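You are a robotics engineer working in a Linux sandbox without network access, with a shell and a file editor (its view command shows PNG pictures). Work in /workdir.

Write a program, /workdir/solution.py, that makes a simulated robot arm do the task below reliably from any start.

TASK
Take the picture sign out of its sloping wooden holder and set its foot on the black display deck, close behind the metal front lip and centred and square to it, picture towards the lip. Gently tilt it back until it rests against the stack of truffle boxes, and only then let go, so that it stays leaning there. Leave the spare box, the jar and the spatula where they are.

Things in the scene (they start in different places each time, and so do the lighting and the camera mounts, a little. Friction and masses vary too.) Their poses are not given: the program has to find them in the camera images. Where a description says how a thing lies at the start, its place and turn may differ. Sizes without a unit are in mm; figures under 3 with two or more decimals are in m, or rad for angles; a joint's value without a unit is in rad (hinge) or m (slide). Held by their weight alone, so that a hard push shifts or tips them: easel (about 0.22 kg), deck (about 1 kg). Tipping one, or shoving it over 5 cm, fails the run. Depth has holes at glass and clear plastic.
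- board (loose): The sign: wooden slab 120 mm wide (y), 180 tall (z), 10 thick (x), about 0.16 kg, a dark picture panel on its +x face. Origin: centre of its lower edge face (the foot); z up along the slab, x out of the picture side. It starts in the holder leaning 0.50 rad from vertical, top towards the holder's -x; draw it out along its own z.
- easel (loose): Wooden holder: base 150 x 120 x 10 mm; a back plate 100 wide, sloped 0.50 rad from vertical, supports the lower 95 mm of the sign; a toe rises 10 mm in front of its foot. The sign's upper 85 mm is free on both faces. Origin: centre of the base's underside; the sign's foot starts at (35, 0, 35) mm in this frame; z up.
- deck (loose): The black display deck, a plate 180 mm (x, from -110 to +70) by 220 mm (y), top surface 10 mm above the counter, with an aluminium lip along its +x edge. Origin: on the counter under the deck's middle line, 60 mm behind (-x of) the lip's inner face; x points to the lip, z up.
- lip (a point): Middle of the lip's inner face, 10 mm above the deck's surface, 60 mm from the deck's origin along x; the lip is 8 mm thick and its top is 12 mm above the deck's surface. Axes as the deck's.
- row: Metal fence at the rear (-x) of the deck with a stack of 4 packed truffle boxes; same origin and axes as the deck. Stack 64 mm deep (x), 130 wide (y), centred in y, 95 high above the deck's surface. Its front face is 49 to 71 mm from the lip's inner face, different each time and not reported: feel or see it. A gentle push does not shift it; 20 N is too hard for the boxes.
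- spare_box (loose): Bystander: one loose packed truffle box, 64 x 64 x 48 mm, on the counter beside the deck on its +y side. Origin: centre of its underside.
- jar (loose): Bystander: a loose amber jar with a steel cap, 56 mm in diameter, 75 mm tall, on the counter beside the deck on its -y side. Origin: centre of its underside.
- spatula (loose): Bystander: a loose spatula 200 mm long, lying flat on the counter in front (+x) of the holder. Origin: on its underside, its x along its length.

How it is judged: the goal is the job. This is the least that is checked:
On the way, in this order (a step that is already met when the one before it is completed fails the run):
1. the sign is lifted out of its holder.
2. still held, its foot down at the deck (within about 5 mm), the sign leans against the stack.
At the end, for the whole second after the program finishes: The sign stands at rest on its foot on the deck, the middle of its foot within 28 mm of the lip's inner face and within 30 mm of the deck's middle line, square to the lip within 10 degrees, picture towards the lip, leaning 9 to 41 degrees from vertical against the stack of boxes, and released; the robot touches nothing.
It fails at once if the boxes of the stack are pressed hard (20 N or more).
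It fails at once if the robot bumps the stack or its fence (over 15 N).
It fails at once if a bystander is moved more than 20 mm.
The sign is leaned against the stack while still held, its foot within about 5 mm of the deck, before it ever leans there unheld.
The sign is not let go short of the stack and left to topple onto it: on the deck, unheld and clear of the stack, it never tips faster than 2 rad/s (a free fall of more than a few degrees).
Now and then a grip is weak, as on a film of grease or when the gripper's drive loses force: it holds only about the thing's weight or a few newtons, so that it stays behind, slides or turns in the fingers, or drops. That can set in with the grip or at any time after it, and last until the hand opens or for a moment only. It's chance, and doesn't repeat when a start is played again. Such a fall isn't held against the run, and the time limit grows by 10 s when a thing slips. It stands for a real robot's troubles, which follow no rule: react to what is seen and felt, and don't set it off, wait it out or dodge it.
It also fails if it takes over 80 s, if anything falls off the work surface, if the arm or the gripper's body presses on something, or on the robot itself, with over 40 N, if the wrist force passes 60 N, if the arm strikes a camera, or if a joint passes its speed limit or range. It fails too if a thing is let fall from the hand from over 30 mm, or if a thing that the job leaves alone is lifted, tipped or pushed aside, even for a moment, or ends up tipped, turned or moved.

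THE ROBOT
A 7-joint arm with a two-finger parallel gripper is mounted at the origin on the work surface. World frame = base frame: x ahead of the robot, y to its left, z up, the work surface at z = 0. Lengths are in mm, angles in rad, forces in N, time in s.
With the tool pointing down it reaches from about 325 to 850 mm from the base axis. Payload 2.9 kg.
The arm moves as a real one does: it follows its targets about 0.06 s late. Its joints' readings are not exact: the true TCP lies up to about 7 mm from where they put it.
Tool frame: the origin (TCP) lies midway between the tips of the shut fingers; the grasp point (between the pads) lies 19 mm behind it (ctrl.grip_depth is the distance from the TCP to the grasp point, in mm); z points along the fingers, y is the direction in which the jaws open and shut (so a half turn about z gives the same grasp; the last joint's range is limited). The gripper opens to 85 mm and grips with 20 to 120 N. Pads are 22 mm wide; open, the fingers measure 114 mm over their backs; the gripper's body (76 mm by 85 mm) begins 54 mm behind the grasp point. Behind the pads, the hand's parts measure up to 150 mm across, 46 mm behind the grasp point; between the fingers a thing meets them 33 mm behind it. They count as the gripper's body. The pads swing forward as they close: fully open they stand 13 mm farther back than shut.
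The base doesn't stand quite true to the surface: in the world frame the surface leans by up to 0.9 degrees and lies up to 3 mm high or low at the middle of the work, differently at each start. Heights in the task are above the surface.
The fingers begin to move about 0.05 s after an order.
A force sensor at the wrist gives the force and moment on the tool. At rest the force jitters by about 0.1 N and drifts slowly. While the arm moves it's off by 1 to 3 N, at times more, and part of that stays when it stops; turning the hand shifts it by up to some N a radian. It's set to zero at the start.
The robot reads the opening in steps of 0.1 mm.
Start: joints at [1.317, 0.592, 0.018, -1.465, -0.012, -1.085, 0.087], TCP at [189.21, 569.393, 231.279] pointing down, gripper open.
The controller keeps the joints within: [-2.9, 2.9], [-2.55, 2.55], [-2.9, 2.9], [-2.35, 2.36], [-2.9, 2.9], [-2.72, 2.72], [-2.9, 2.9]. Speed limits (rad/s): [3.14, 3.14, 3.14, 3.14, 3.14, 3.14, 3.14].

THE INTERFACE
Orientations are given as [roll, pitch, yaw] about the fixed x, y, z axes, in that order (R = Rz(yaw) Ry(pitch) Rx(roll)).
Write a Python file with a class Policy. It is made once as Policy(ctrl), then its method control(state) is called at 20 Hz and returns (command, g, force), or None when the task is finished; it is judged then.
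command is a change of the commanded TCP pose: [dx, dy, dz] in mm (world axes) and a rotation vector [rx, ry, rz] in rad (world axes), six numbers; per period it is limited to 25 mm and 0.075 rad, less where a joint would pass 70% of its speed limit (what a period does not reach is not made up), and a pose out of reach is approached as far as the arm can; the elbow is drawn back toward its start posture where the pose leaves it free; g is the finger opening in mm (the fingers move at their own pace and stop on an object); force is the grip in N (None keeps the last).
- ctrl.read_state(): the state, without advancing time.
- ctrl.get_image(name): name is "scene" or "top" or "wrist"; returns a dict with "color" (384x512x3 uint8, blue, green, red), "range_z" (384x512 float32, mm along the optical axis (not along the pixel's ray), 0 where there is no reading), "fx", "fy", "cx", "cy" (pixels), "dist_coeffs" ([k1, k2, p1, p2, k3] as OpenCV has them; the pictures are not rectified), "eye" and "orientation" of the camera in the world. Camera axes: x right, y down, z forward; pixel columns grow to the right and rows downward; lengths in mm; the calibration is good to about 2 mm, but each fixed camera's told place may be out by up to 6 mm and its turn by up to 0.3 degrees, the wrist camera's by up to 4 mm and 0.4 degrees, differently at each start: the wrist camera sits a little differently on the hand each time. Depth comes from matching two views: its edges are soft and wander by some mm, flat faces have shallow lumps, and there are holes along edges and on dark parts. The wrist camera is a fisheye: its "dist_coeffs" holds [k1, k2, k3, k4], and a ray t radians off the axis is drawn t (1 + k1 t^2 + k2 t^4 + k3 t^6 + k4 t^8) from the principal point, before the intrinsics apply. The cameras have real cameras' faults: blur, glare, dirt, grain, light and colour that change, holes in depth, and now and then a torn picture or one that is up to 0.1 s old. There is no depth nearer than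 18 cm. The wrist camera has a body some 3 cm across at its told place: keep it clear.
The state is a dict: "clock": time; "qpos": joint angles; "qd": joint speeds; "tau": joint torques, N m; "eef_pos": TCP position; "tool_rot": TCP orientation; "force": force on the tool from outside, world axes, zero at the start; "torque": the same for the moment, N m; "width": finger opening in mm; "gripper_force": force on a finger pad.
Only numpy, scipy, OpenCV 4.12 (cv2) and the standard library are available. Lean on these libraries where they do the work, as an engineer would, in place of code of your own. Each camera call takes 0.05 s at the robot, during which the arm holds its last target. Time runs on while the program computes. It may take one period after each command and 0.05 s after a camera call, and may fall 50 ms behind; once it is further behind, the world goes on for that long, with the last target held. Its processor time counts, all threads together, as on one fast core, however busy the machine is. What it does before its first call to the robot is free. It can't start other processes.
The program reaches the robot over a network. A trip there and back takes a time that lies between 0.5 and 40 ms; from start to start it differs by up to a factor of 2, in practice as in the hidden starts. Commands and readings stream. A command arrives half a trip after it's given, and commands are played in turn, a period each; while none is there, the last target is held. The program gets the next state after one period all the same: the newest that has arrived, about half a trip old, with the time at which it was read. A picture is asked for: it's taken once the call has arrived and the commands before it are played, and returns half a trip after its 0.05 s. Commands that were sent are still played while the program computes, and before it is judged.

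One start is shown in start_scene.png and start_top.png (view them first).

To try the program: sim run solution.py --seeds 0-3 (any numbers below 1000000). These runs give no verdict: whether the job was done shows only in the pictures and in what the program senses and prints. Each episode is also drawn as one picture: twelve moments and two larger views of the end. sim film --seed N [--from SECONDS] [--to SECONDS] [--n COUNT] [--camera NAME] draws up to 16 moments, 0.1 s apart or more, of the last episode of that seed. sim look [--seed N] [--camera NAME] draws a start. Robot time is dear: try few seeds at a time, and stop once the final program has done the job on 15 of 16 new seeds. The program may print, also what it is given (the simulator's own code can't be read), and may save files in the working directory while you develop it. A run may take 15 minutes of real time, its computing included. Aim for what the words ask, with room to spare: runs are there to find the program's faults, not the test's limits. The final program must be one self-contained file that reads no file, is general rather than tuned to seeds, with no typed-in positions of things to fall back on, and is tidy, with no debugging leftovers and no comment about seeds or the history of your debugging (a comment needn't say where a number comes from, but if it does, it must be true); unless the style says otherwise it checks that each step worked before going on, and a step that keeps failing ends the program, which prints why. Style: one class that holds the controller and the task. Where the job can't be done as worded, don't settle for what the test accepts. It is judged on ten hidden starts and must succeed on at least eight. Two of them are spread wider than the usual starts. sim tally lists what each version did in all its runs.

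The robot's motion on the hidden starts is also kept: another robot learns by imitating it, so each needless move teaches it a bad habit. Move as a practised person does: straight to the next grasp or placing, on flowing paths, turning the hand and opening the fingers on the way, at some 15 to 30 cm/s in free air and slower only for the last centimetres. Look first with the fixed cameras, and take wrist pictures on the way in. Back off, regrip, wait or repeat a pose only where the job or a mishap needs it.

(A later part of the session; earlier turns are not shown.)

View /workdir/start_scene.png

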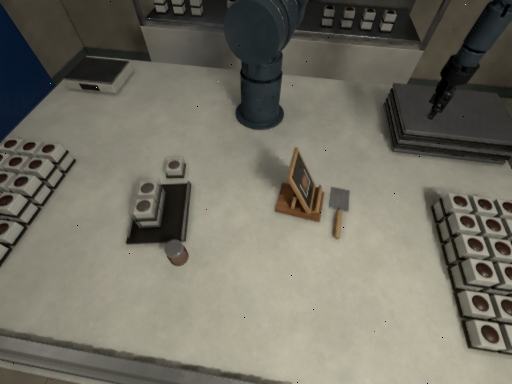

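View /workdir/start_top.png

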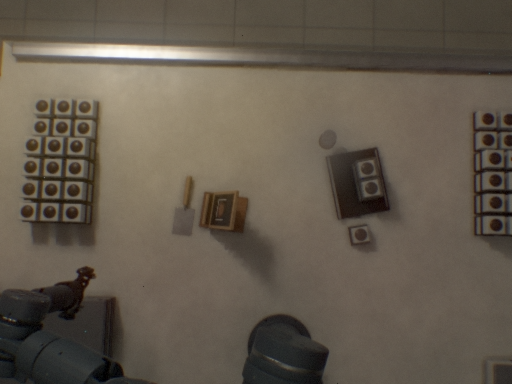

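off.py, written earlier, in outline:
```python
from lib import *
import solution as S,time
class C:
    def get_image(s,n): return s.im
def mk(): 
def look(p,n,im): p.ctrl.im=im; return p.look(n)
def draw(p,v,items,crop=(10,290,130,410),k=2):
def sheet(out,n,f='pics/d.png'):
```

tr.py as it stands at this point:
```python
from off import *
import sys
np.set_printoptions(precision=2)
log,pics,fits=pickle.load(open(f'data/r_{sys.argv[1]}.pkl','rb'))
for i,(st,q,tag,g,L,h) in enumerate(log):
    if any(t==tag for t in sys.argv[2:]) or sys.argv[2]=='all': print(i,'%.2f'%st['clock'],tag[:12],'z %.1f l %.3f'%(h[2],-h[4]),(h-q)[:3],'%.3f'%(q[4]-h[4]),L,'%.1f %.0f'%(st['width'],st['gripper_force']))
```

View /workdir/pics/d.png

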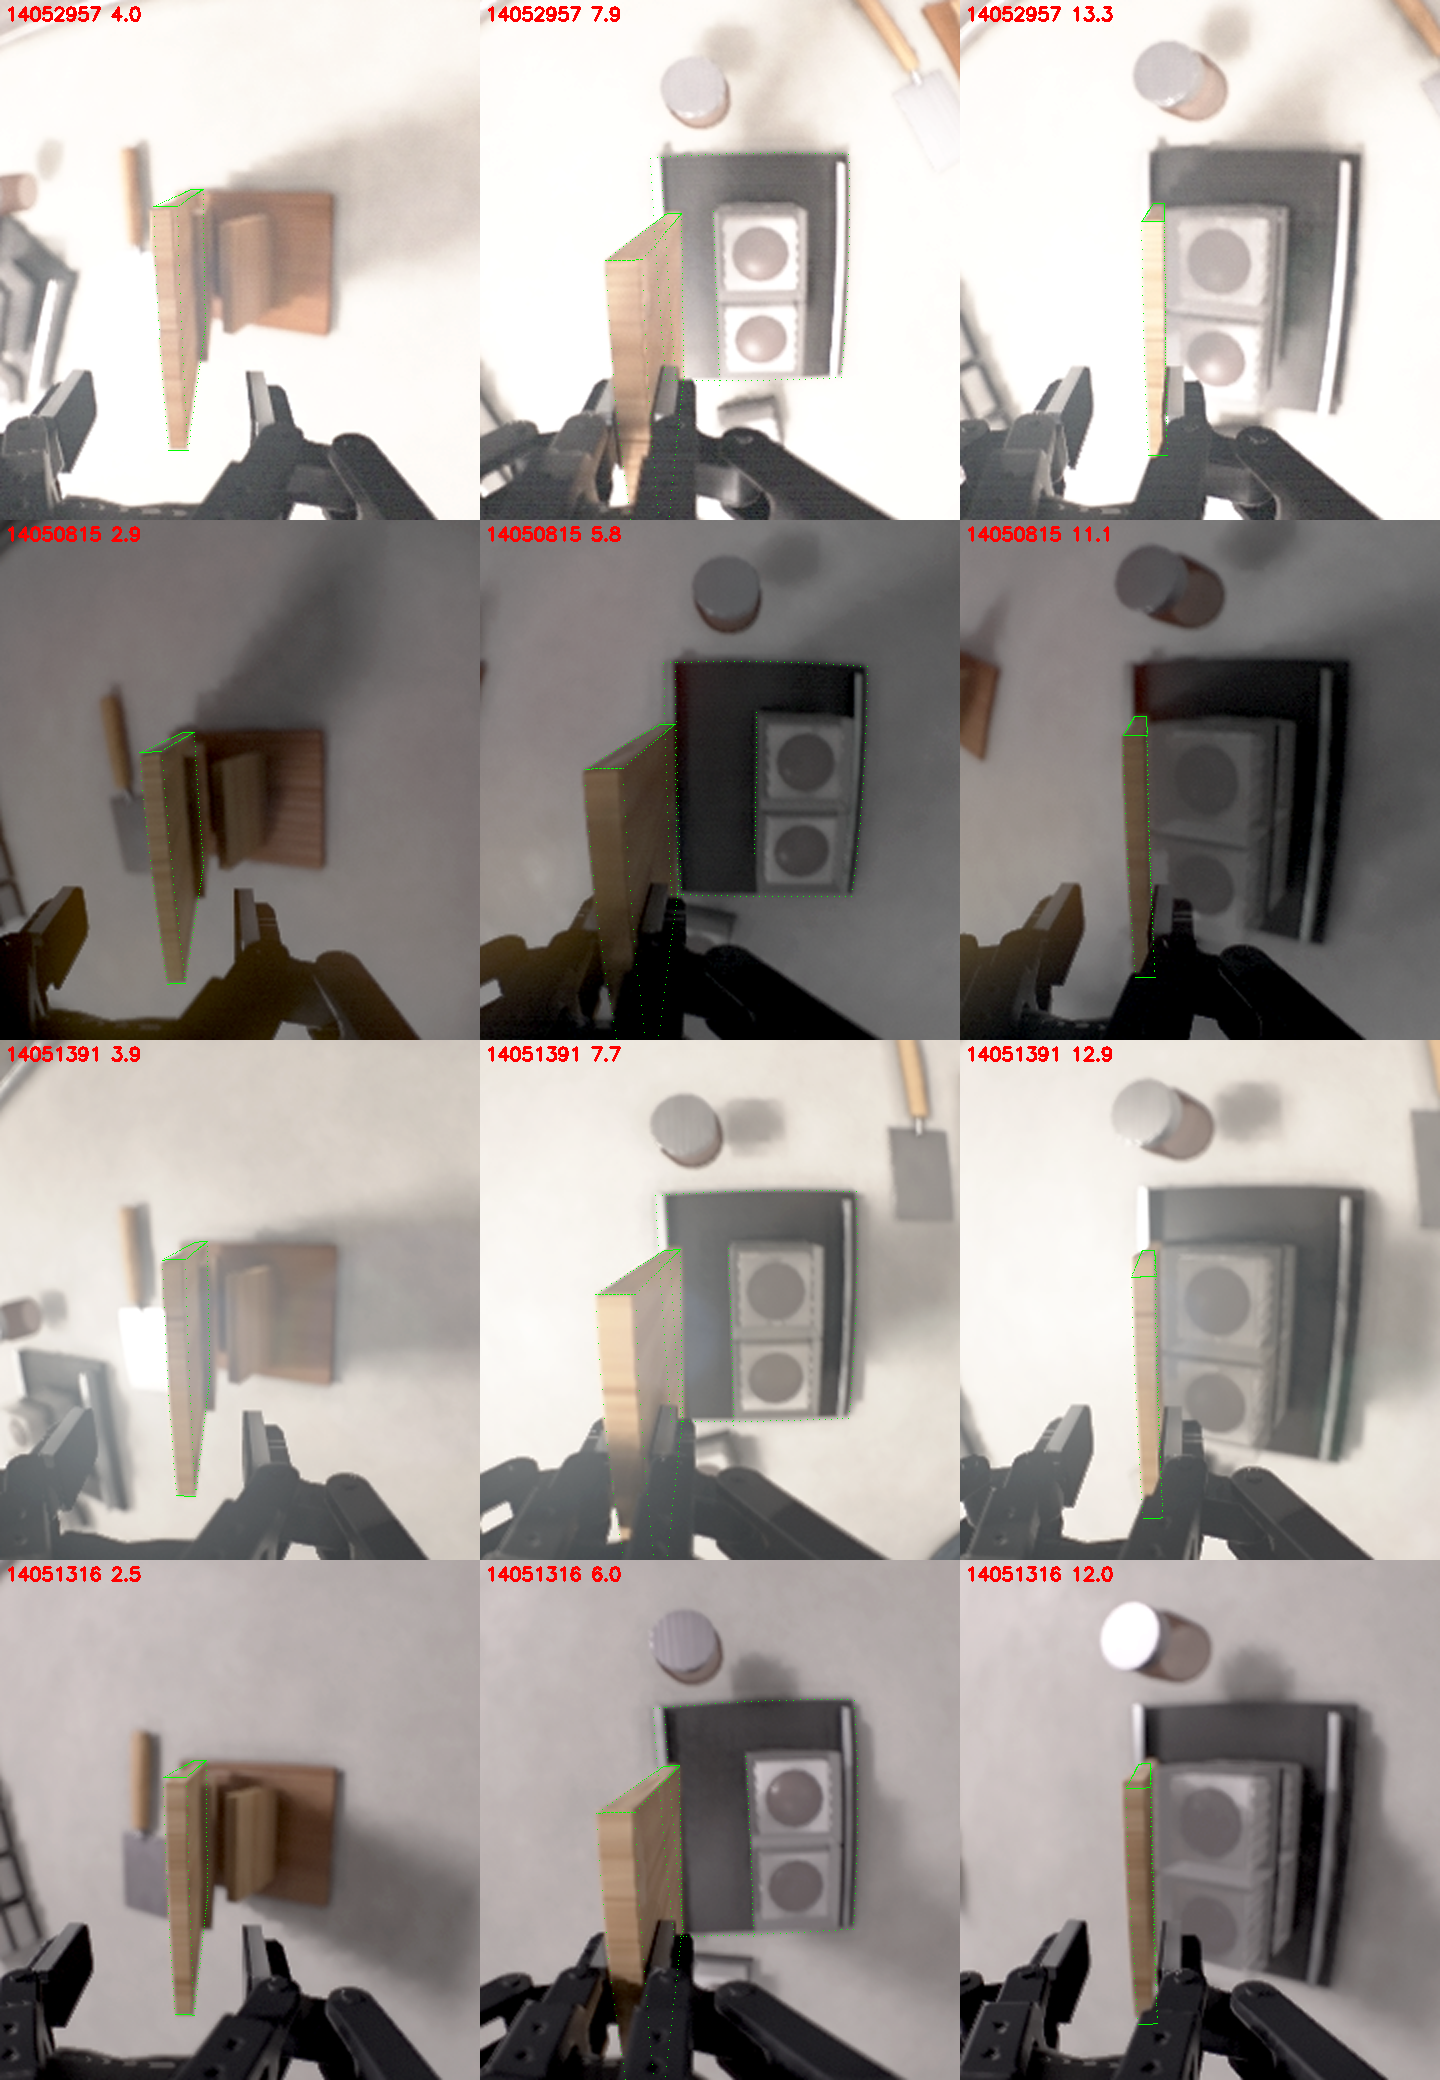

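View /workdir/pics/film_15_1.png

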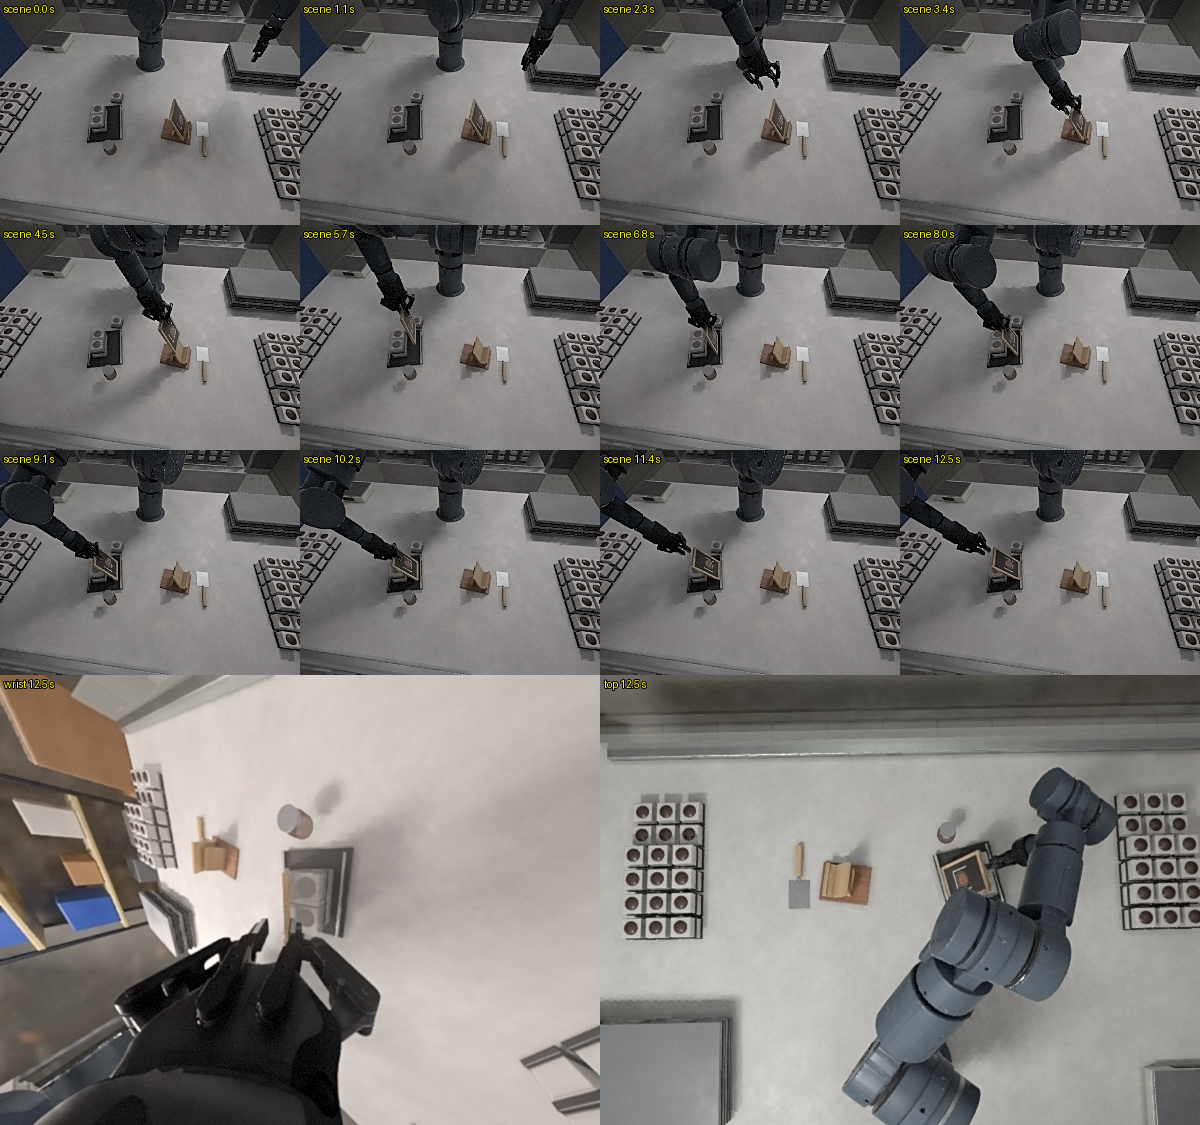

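```bash
cd /workdir; cat > v7.py <<'E'
from off import *
import sys
p=mk()
for f in '14052957 14050815 14051391 14051316'.split():
    log,pics,fits=pickle.load(open(f'data/r_{f}.pkl','rb'))
    t=np.array([l[0]['clock'] for l in log]);q=np.array([l[1] for l in log]);h=np.array([l[5] for l in log])
    print(f,'true?',np.array([189.21,569.393,231.279])-h[0,:3], t[:3])
    iw=[i for i,n,_ in pics if n=='wrist']
    ig=max(i for i,l in enumerate(log) if l[2]=='grasp')
    for a,b in((3,iw[1]),(ig,iw[2])):
        best=[]
        for lag in np.arange(.05,.2,.002):
            e=h[a:b]-np.stack([np.interp(t[a:b]-lag,t,c) for c in q.T],1); m=np.median(e,0)
            best.append((np.abs(e-m)[:,:3].mean(),lag,*m))
        print('  ',np.array(min(best)))
    sg=fits[1][3][0]; held=p.compose(p.inverse(h[ig]),sg); deck=fits[3][3][0]
    it=min(i for i,l in enumerate(log) if l[2]=='lean_back')
    print('  held chain',held,'touch',p.compose(p.inverse(deck),p.shifted(p.compose(h[it],held),[-5,0,0])))
E
python3 v7.py;  python3 tr.py 14051316 grasp set_down lean_back let_go
```

```text
14052957 true? [2.053 2.759 2.378] [0.   0.2  0.25]
   [ 1.654  0.1    0.515  2.002  6.113 -0.003  0.006 -0.017]
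   [ 2.348  0.122  0.5    5.539  7.693 -0.007  0.001 -0.005]
  held chain [  -5.798    3.842 -139.736   -0.003   -0.001    0.005] touch [40.387 -8.48  10.521 -0.006 -0.175 -0.019]
14050815 true? [ 1.422 -0.446  0.385] [0.    0.208 0.258]
   [ 1.855  0.126  6.127 -4.921  4.12  -0.016 -0.003 -0.012]
   [ 1.934  0.126 -0.324 -1.259  4.097  0.003  0.006 -0.002]
  held chain [  -0.787   -1.51  -136.533   -0.001   -0.001   -0.006] touch [39.217 -3.253  9.871 -0.003 -0.171 -0.006]
14051391 true? [2.018 2.759 2.375] [0.    0.208 0.258]
   [ 1.326  0.116  1.567 -0.364  5.417 -0.004  0.002 -0.019]
   [ 1.99   0.122  1.393  4.099  6.689 -0.004  0.001 -0.005]
  held chain [  -4.733    0.033 -136.649   -0.       0.       0.001] touch [38.429 -7.118 10.531 -0.004 -0.157 -0.022]
14051316 true? [1.853 2.836 2.367] [0.    0.208 0.258]
   [ 1.224  0.122  3.817 -1.645  5.59  -0.017 -0.005 -0.008]
   [ 1.587  0.114 -1.603  2.31   5.24  -0.003  0.003 -0.011]
  held chain [  -3.095    0.821 -138.35     0.006   -0.001    0.004] touch [42.14  -8.755  9.791  0.006 -0.172 -0.007]
47 2.51 grasp z 227.0 l 0.510 [ 1.02 -5.73 18.44] 0.003 [-2.22  0.16 -0.21  0.04  0.48 -0.01] 56.0 0
48 2.61 grasp z 218.7 l 0.508 [-0.26 -5.3  15.33] -0.000 [-2.14  0.21 -1.18  0.08  0.51 -0.01] 56.0 0
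49 2.66 grasp z 217.1 l 0.509 [-0.15 -7.53 19.31] 0.000 [-2.39 -0.96  1.04  0.03  0.51 -0.02] 56.0 0
50 2.71 grasp z 212.9 l 0.511 [ 1.12 -7.43 20.85] 0.002 [-1.67 -1.43  1.16 -0.03  0.45 -0.02] 56.0 0
51 2.76 grasp z 206.1 l 0.512 [ 1.16 -6.02 19.93] 0.002 [-0.61 -0.94  0.48  0.02  0.46 -0.02] 56.0 0
52 2.81 grasp z 199.1 l 0.513 [ 0.83 -4.98 18.97] 0.002 [-1.38 -0.61 -0.13  0.03  0.45 -0.02] 56.0 0
53 2.86 grasp z 192.3 l 0.512 [ 0.67 -4.58 18.27] 0.001 [-1.84 -0.91  0.38  0.03  0.47 -0.02] 56.0 0
54 2.91 grasp z 185.7 l 0.512 [ 0.87 -4.2  17.23] 0.001 [-2.5   0.47 -1.06  0.02  0.49 -0.02] 56.0 0
55 2.96 grasp z 179.4 l 0.512 [ 1.33 -3.21 15.17] 0.001 [-2.05 -1.12  0.04  0.01  0.47 -0.02] 52.3 0
56 3.01 grasp z 173.0 l 0.511 [ 1.58 -1.48 11.5 ] 0.000 [-1.9  -0.    0.    0.01  0.46 -0.02] 47.5 0
57 3.06 grasp z 167.3 l 0.510 [1.44 0.31 7.31] -0.001 [-2.4   0.11 -0.29  0.03  0.47 -0.02] 42.5 0
58 3.11 grasp z 163.2 l 0.509 [1.04 1.15 4.73] -0.002 [-1.7   0.93 -1.41  0.03  0.48 -0.02] 37.4 0
59 3.16 grasp z 161.0 l 0.508 [1.08 1.9  2.54] -0.003 [-1.92  0.17 -0.58  0.03  0.49 -0.02] 32.4 0
60 3.21 grasp z 160.2 l 0.509 [1.63 2.32 1.76] -0.002 [-1.99 -0.43  0.04 -0.    0.47 -0.02] 27.5 0
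61 3.26 grasp z 160.0 l 0.509 [1.94 2.67 1.58] -0.002 [-1.5  -0.64  0.52  0.01  0.47 -0.02] 23.3 0
62 3.31 grasp z 159.8 l 0.510 [1.85 2.88 1.34] -0.001 [-1.57 -0.51  0.8   0.01  0.47 -0.02] 19.3 0
63 3.36 grasp z 159.3 l 0.510 [1.59 3.06 0.86] -0.001 [-2.71 -0.44  0.63  0.    0.57 -0.02] 15.3 0
64 3.41 grasp z 158.9 l 0.510 [1.46 3.17 0.52] -0.001 [-2.52 -0.35  1.21  0.    0.62 -0.02] 11.3 0
65 3.46 grasp z 158.6 l 0.510 [1.29 3.37 0.13] -0.001 [-3.15  0.09  1.08  0.03  0.66  0.01] 9.5 42
130 6.76 set_down z 162.8 l 0.082 [1.47 3.72 3.61] -0.005 [-0.86 -0.37 -2.57  0.04  0.15 -0.01] 9.5 42
131 6.81 set_down z 162.5 l 0.082 [2.1  4.22 3.89] -0.011 [-1.7  -0.06 -2.11  0.03  0.23 -0.01] 9.5 42
132 6.86 set_down z 162.1 l 0.085 [2.74 5.02 4.18] -0.013 [ 0.19 -0.3  -2.7  -0.03  0.02 -0.  ] 9.5 42
133 6.91 set_down z 161.4 l 0.087 [2.62 4.18 4.15] -0.015 [-1.19 -0.89 -2.11 -0.02  0.11 -0.02] 9.5 42
134 6.96 set_down z 160.4 l 0.090 [1.94 2.76 3.79] -0.017 [-1.04  0.05 -1.99  0.05  0.19 -0.  ] 9.5 42
135 7.01 set_down z 159.0 l 0.094 [1.44 1.81 3.03] -0.019 [-1.9  -0.96 -2.35  0.    0.2  -0.01] 9.5 42
136 7.06 set_down z 157.5 l 0.099 [0.13 1.77 2.19] -0.019 [-2.12 -0.35 -2.15  0.07  0.24 -0.01] 9.5 42
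137 7.11 set_down z 156.5 l 0.107 [-0.79  2.67  1.84] -0.016 [-1.3   0.08 -2.82  0.11  0.17 -0.01] 9.5 42
138 7.16 set_down z 156.1 l 0.114 [-0.35  3.23  2.08] -0.014 [-1.55  0.07 -2.6   0.04  0.17 -0.01] 9.5 42
139 7.21 set_down z 155.9 l 0.119 [0.58 3.29 2.52] -0.014 [-1.08 -0.51 -2.36  0.01  0.19 -0.01] 9.5 42
140 7.26 set_down z 155.6 l 0.124 [1.19 3.26 2.89] -0.014 [-1.79 -0.43 -2.52 -0.    0.22 -0.01] 9.5 42
141 7.31 set_down z 155.1 l 0.129 [1.39 3.38 3.12] -0.014 [-2.15  0.2  -2.68  0.02  0.22 -0.02] 9.5 42
142 7.36 set_down z 154.6 l 0.135 [1.44 3.57 3.27] -0.013 [-1.61  0.2  -2.59  0.03  0.22 -0.  ] 9.5 42
143 7.41 set_down z 154.0 l 0.140 [1.49 3.72 3.37] -0.013 [-1.4  -0.05 -2.79  0.03  0.23 -0.01] 9.5 42
144 7.46 set_down z 153.4 l 0.145 [1.56 3.83 3.44] -0.012 [-1.51  0.33 -2.37  0.03  0.24 -0.02] 9.5 42
145 7.51 set_down z 152.8 l 0.151 [1.63 3.91 3.5 ] -0.012 [-1.76 -0.56 -2.76  0.03  0.25 -0.02] 9.5 42
146 7.56 set_down z 152.1 l 0.156 [1.68 3.96 3.55] -0.012 [-1.9  -0.52 -2.41  0.03  0.25 -0.02] 9.5 42
147 7.61 set_down z 151.5 l 0.161 [1.71 4.01 3.59] -0.012 [-1.51  0.08 -1.98  0.03  0.27 -0.  ] 9.5 42
148 7.66 set_down z 150.8 l 0.166 [1.73 3.34 3.52] -0.007 [-1.92  0.18 -2.18  0.02  0.26 -0.01] 9.5 42
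149 7.71 set_down z 150.1 l 0.171 [1.75 2.54 3.41] -0.002 [-1.28 -0.26 -1.91 -0.01  0.21 -0.  ] 9.5 42
150 7.76 set_down z 149.2 l 0.172 [1.36 1.52 3.13] -0.001 [-3.18  0.2  -2.25  0.    0.44 -0.01] 9.5 42
151 7.81 set_down z 148.8 l 0.173 [1.24 2.21 3.28] 0.001 [-2.78  1.19 -2.19  0.12  0.3  -0.01] 9.5 42
152 7.86 set_down z 148.9 l 0.174 [2.29 3.15 4.03] 0.001 [-1.97 -0.27 -1.93 -0.05  0.27 -0.01] 9.5 42
153 7.91 set_down z 148.9 l 0.175 [2.57 3.74 4.62] 0.002 [-1.64  0.11 -2.01  0.03  0.27 -0.01] 9.5 42
154 7.96 set_down z 148.6 l 0.175 [2.74 4.06 4.96] 0.003 [-2.19  0.05 -2.14  0.01  0.32 -0.01] 9.5 42
155 8.01 set_down z 148.5 l 0.176 [3.03 4.64 5.47] 0.004 [-1.56  0.11 -2.44  0.04  0.24 -0.01] 9.5 42
156 8.06 set_down z 148.6 l 0.177 [3.42 4.73 6.16] 0.004 [-1.63 -0.28 -1.85  0.02  0.26 -0.01] 9.5 42
157 8.11 set_down z 148.4 l 0.176 [4.12 4.29 6.48] 0.003 [-1.43 -0.52  0.46  0.17  0.12 -0.05] 9.5 42
158 8.16 lean_back z 148.0 l 0.175 [ 4.62  5.76 -0.5 ] -0.013 [ 2.18 -0.4  14.38  0.5  -1.18 -0.1 ] 9.5 44
159 8.21 lean_back z 147.9 l 0.174 [ 4.79  7.77 -0.25] -0.028 [ 1.48  0.7  16.36  0.48 -0.85 -0.13] 9.5 45
160 8.26 lean_back z 148.0 l 0.181 [4.45 9.64 0.2 ] -0.036 [ 1.97 -0.69  6.33  0.01 -0.12 -0.08] 9.5 43
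161 8.31 lean_back z 148.1 l 0.194 [1.7  8.58 0.78] -0.039 [-1.49  0.96 -1.86  0.12  0.33 -0.01] 9.5 42
162 8.36 lean_back z 148.8 l 0.208 [0.2  6.72 1.86] -0.040 [-2.21  0.52 -1.49  0.17  0.39 -0.01] 9.5 42
163 8.41 lean_back z 148.9 l 0.222 [0.81 5.79 2.43] -0.040 [-2.86 -0.39 -0.83 -0.02  0.38 -0.02] 9.5 42
164 8.46 lean_back z 147.8 l 0.238 [0.9  5.86 1.8 ] -0.040 [-1.5  -0.37 -1.94 -0.01  0.36 -0.01] 9.5 42
165 8.51 lean_back z 146.6 l 0.254 [0.51 5.92 1.22] -0.039 [-2.03 -0.68 -2.1   0.04  0.39 -0.01] 9.5 42
166 8.56 lean_back z 145.9 l 0.269 [0.27 5.86 1.04] -0.039 [-1.91 -1.01 -2.41  0.04  0.43 -0.02] 9.5 42
167 8.61 lean_back z 145.2 l 0.284 [0.21 5.85 0.9 ] -0.039 [-1.92 -0.45 -2.28  0.03  0.43 -0.01] 9.5 42
168 8.66 lean_back z 144.5 l 0.299 [0.18 5.75 0.8 ] -0.038 [-1.09 -0.09 -1.87  0.02  0.43 -0.02] 9.5 42
169 8.71 lean_back z 143.9 l 0.314 [0.16 5.39 0.77] -0.036 [-1.98 -0.45 -2.34  0.04  0.49 -0.01] 9.5 42
170 8.76 lean_back z 143.5 l 0.330 [0.13 5.14 0.82] -0.031 [-1.63  0.03 -2.37  0.03  0.49 -0.01] 9.5 42
171 8.81 lean_back z 143.1 l 0.344 [0.19 4.75 0.89] -0.026 [-2.5   0.09 -1.61  0.03  0.53 -0.01] 9.5 42
172 8.86 lean_back z 142.8 l 0.356 [0.45 4.24 1.  ] -0.023 [-2.55  0.05 -2.33  0.03  0.57 -0.02] 9.5 42
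173 8.91 lean_back z 142.6 l 0.366 [0.8  3.94 1.15] -0.020 [-2.7  -0.12 -2.16  0.03  0.58 -0.02] 9.5 42
174 8.96 lean_back z 142.5 l 0.376 [1.05 3.88 1.36] -0.017 [-2.27 -0.9  -2.15  0.02  0.58 -0.01] 9.5 42
175 9.01 lean_back z 142.5 l 0.383 [1.23 3.88 1.63] -0.015 [-2.49 -0.59 -2.2   0.03  0.59 -0.01] 9.5 42
176 9.06 lean_back z 142.5 l 0.390 [1.42 3.85 1.93] -0.013 [-1.72 -0.15 -2.42  0.02  0.59 -0.  ] 9.5 42
177 9.11 lean_back z 142.6 l 0.396 [1.6  3.8  2.21] -0.012 [-1.95 -0.45 -2.34  0.02  0.6  -0.01] 9.5 42
178 9.16 lean_back z 142.6 l 0.401 [1.73 3.82 2.44] -0.011 [-2.14 -0.26 -1.75  0.02  0.61 -0.02] 9.5 42
179 9.21 lean_back z 142.5 l 0.405 [1.83 3.93 2.65] -0.011 [-2.02  0.22 -1.58  0.03  0.61 -0.02] 9.5 42
180 9.26 lean_back z 142.5 l 0.410 [1.93 4.09 2.85] -0.011 [-1.86  0.29 -1.76  0.03  0.61 -0.02] 9.5 42
181 9.31 lean_back z 142.4 l 0.414 [2.   4.19 3.  ] -0.011 [-2.21  0.43 -1.41  0.03  0.61 -0.01] 9.5 42
182 9.36 lean_back z 142.2 l 0.419 [2.02 4.2  3.05] -0.011 [-1.95  0.33 -1.63  0.03  0.62 -0.01] 9.5 42
183 9.41 lean_back z 141.9 l 0.424 [1.99 4.16 3.03] -0.011 [-2.07  0.22 -1.91  0.02  0.64 -0.02] 9.5 42
184 9.46 lean_back z 141.6 l 0.428 [1.95 4.1  2.98] -0.011 [-2.24  0.25 -1.59  0.02  0.63 -0.02] 9.5 42
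185 9.51 lean_back z 141.3 l 0.433 [1.89 4.06 2.9 ] -0.011 [-2.2  -0.64 -1.46  0.02  0.65 -0.02] 9.5 42
186 9.56 lean_back z 141.0 l 0.438 [1.85 4.04 2.84] -0.011 [-2.47 -0.27 -0.79  0.03  0.66 -0.02] 9.5 42
187 9.61 lean_back z 140.7 l 0.442 [1.82 4.02 2.8 ] -0.011 [-2.24  0.21 -1.53  0.02  0.66 -0.02] 9.5 42
188 9.66 lean_back z 140.4 l 0.447 [1.81 4.   2.79] -0.010 [-2.08  0.01 -1.68  0.02  0.67 -0.01] 9.5 42
189 9.71 lean_back z 140.1 l 0.451 [1.81 3.98 2.79] -0.010 [-2.31  0.24 -1.53  0.02  0.67 -0.01] 9.5 42
190 9.76 lean_back z 139.9 l 0.456 [1.81 3.97 2.81] -0.010 [-1.85 -0.25 -1.32  0.02  0.67 -0.02] 9.5 42
191 9.81 lean_back z 139.6 l 0.460 [1.81 3.96 2.82] -0.010 [-2.22 -0.06 -1.83  0.03  0.68 -0.02] 9.5 42
192 9.86 lean_back z 139.4 l 0.465 [1.81 3.95 2.83] -0.010 [-2.32  0.2  -1.74  0.02  0.69 -0.01] 9.5 42
193 9.91 lean_back z 139.1 l 0.469 [1.81 3.95 2.84] -0.010 [-2.01 -0.24 -1.15  0.02  0.7  -0.02] 9.5 42
194 9.96 lean_back z 138.8 l 0.474 [1.81 3.95 2.85] -0.010 [-2.48  0.01 -1.76  0.03  0.7  -0.01] 9.5 42
195 10.01 lean_back z 138.6 l 0.478 [1.81 3.95 2.86] -0.010 [-2.39 -0.08 -1.75  0.03  0.71 -0.02] 9.5 42
196 10.06 lean_back z 138.3 l 0.483 [1.82 3.95 2.86] -0.010 [-1.78  0.05 -2.15  0.03  0.72 -0.01] 9.5 42
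197 10.11 lean_back z 138.0 l 0.487 [1.82 3.96 2.86] -0.010 [-2.   -0.04 -2.29  0.03  0.72 -0.01] 9.5 42
198 10.16 lean_back z 137.7 l 0.492 [1.83 3.97 2.87] -0.010 [-2.42 -0.17 -1.95  0.03  0.73 -0.02] 9.5 42
199 10.21 lean_back z 137.5 l 0.496 [1.84 3.98 2.88] -0.010 [-2.27 -0.14 -1.62  0.02  0.74 -0.01] 9.5 42
200 10.26 lean_back z 137.2 l 0.501 [1.85 4.01 2.89] -0.010 [-2.81 -0.26 -1.    0.02  0.74 -0.02] 9.5 42
201 10.31 lean_back z 136.9 l 0.506 [1.87 4.03 2.9 ] -0.010 [-2.78  0.52 -1.39  0.03  0.74 -0.02] 9.5 42
202 10.36 lean_back z 136.6 l 0.510 [1.89 4.05 2.92] -0.010 [-2.73  0.23 -1.57  0.02  0.75 -0.02] 9.5 42
203 10.41 lean_back z 136.3 l 0.515 [1.92 4.08 2.94] -0.010 [-2.6   0.12 -2.21  0.03  0.75 -0.02] 9.5 42
204 10.46 lean_back z 136.0 l 0.519 [1.94 4.11 2.95] -0.010 [-2.47  0.96 -1.52  0.04  0.76 -0.02] 9.5 42
205 10.51 lean_back z 135.7 l 0.524 [1.97 4.15 2.97] -0.010 [-1.94  0.36 -1.45  0.03  0.77 -0.01] 9.5 42
206 10.56 lean_back z 135.5 l 0.529 [1.97 3.72 2.98] -0.005 [-0.27 -0.14 -1.51  0.01  0.37 -0.02] 9.5 42
207 10.61 lean_back z 135.3 l 0.534 [1.99 3.4  2.96] 0.000 [ 0.55 -0.38 -0.61  0.01 -0.03 -0.02] 9.5 42
208 10.66 lean_back z 134.7 l 0.537 [1.79 3.37 2.55] 0.003 [ 2.4  -0.48 -0.65 -0.14 -0.53  0.01] 9.5 42
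209 10.71 lean_back z 134.4 l 0.537 [1.79 3.56 2.51] 0.004 [-0.02  0.69 -2.07  0.25  0.17 -0.02] 9.5 42
210 10.76 lean_back z 134.8 l 0.536 [2.49 3.37 3.11] 0.003 [-1.5  -0.4  -2.23  0.02  0.54 -0.03] 9.5 42
211 10.81 lean_back z 134.9 l 0.536 [2.55 3.17 3.43] 0.003 [-1.05 -0.19 -1.27 -0.05  0.48 -0.04] 9.5 42
212 10.86 lean_back z 134.6 l 0.537 [2.49 3.22 3.37] 0.003 [-1.73 -0.12 -1.74  0.06  0.62 -0.03] 9.5 42
213 10.91 lean_back z 134.6 l 0.537 [2.84 3.45 3.58] 0.004 [-2.51 -0.05 -1.48  0.04  0.8  -0.02] 9.5 42
214 10.96 lean_back z 134.9 l 0.537 [3.3  3.63 4.06] 0.004 [-2.17  0.19 -1.39  0.02  0.78 -0.02] 9.5 42
215 11.01 lean_back z 134.8 l 0.537 [3.36 3.52 4.21] 0.003 [-2.04 -0.65 -1.91  0.    0.76 -0.02] 9.5 42
216 11.06 lean_back z 134.4 l 0.537 [2.67 3.2  4.03] 0.003 [-1.67  0.09 -1.11 -0.01  0.77 -0.01] 9.5 42
217 11.11 lean_back z 133.8 l 0.537 [2.02 3.04 3.56] 0.003 [-0.43  0.14 -1.01  0.02  0.27 -0.06] 9.5 42
218 11.16 let_go z 133.0 l 0.537 [1.94 3.43 2.85] 0.003 [-0.25 -0.09 -1.47  0.01  0.23 -0.04] 9.5 42
219 11.21 let_go z 132.5 l 0.537 [1.87 3.79 2.27] 0.003 [-0.03 -0.65 -1.27 -0.02  0.25 -0.03] 9.5 42
220 11.26 let_go z 132.1 l 0.535 [1.75 3.49 1.91] 0.002 [-1.45 -0.14 -0.04  0.03  0.5  -0.02] 15.5 0
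```

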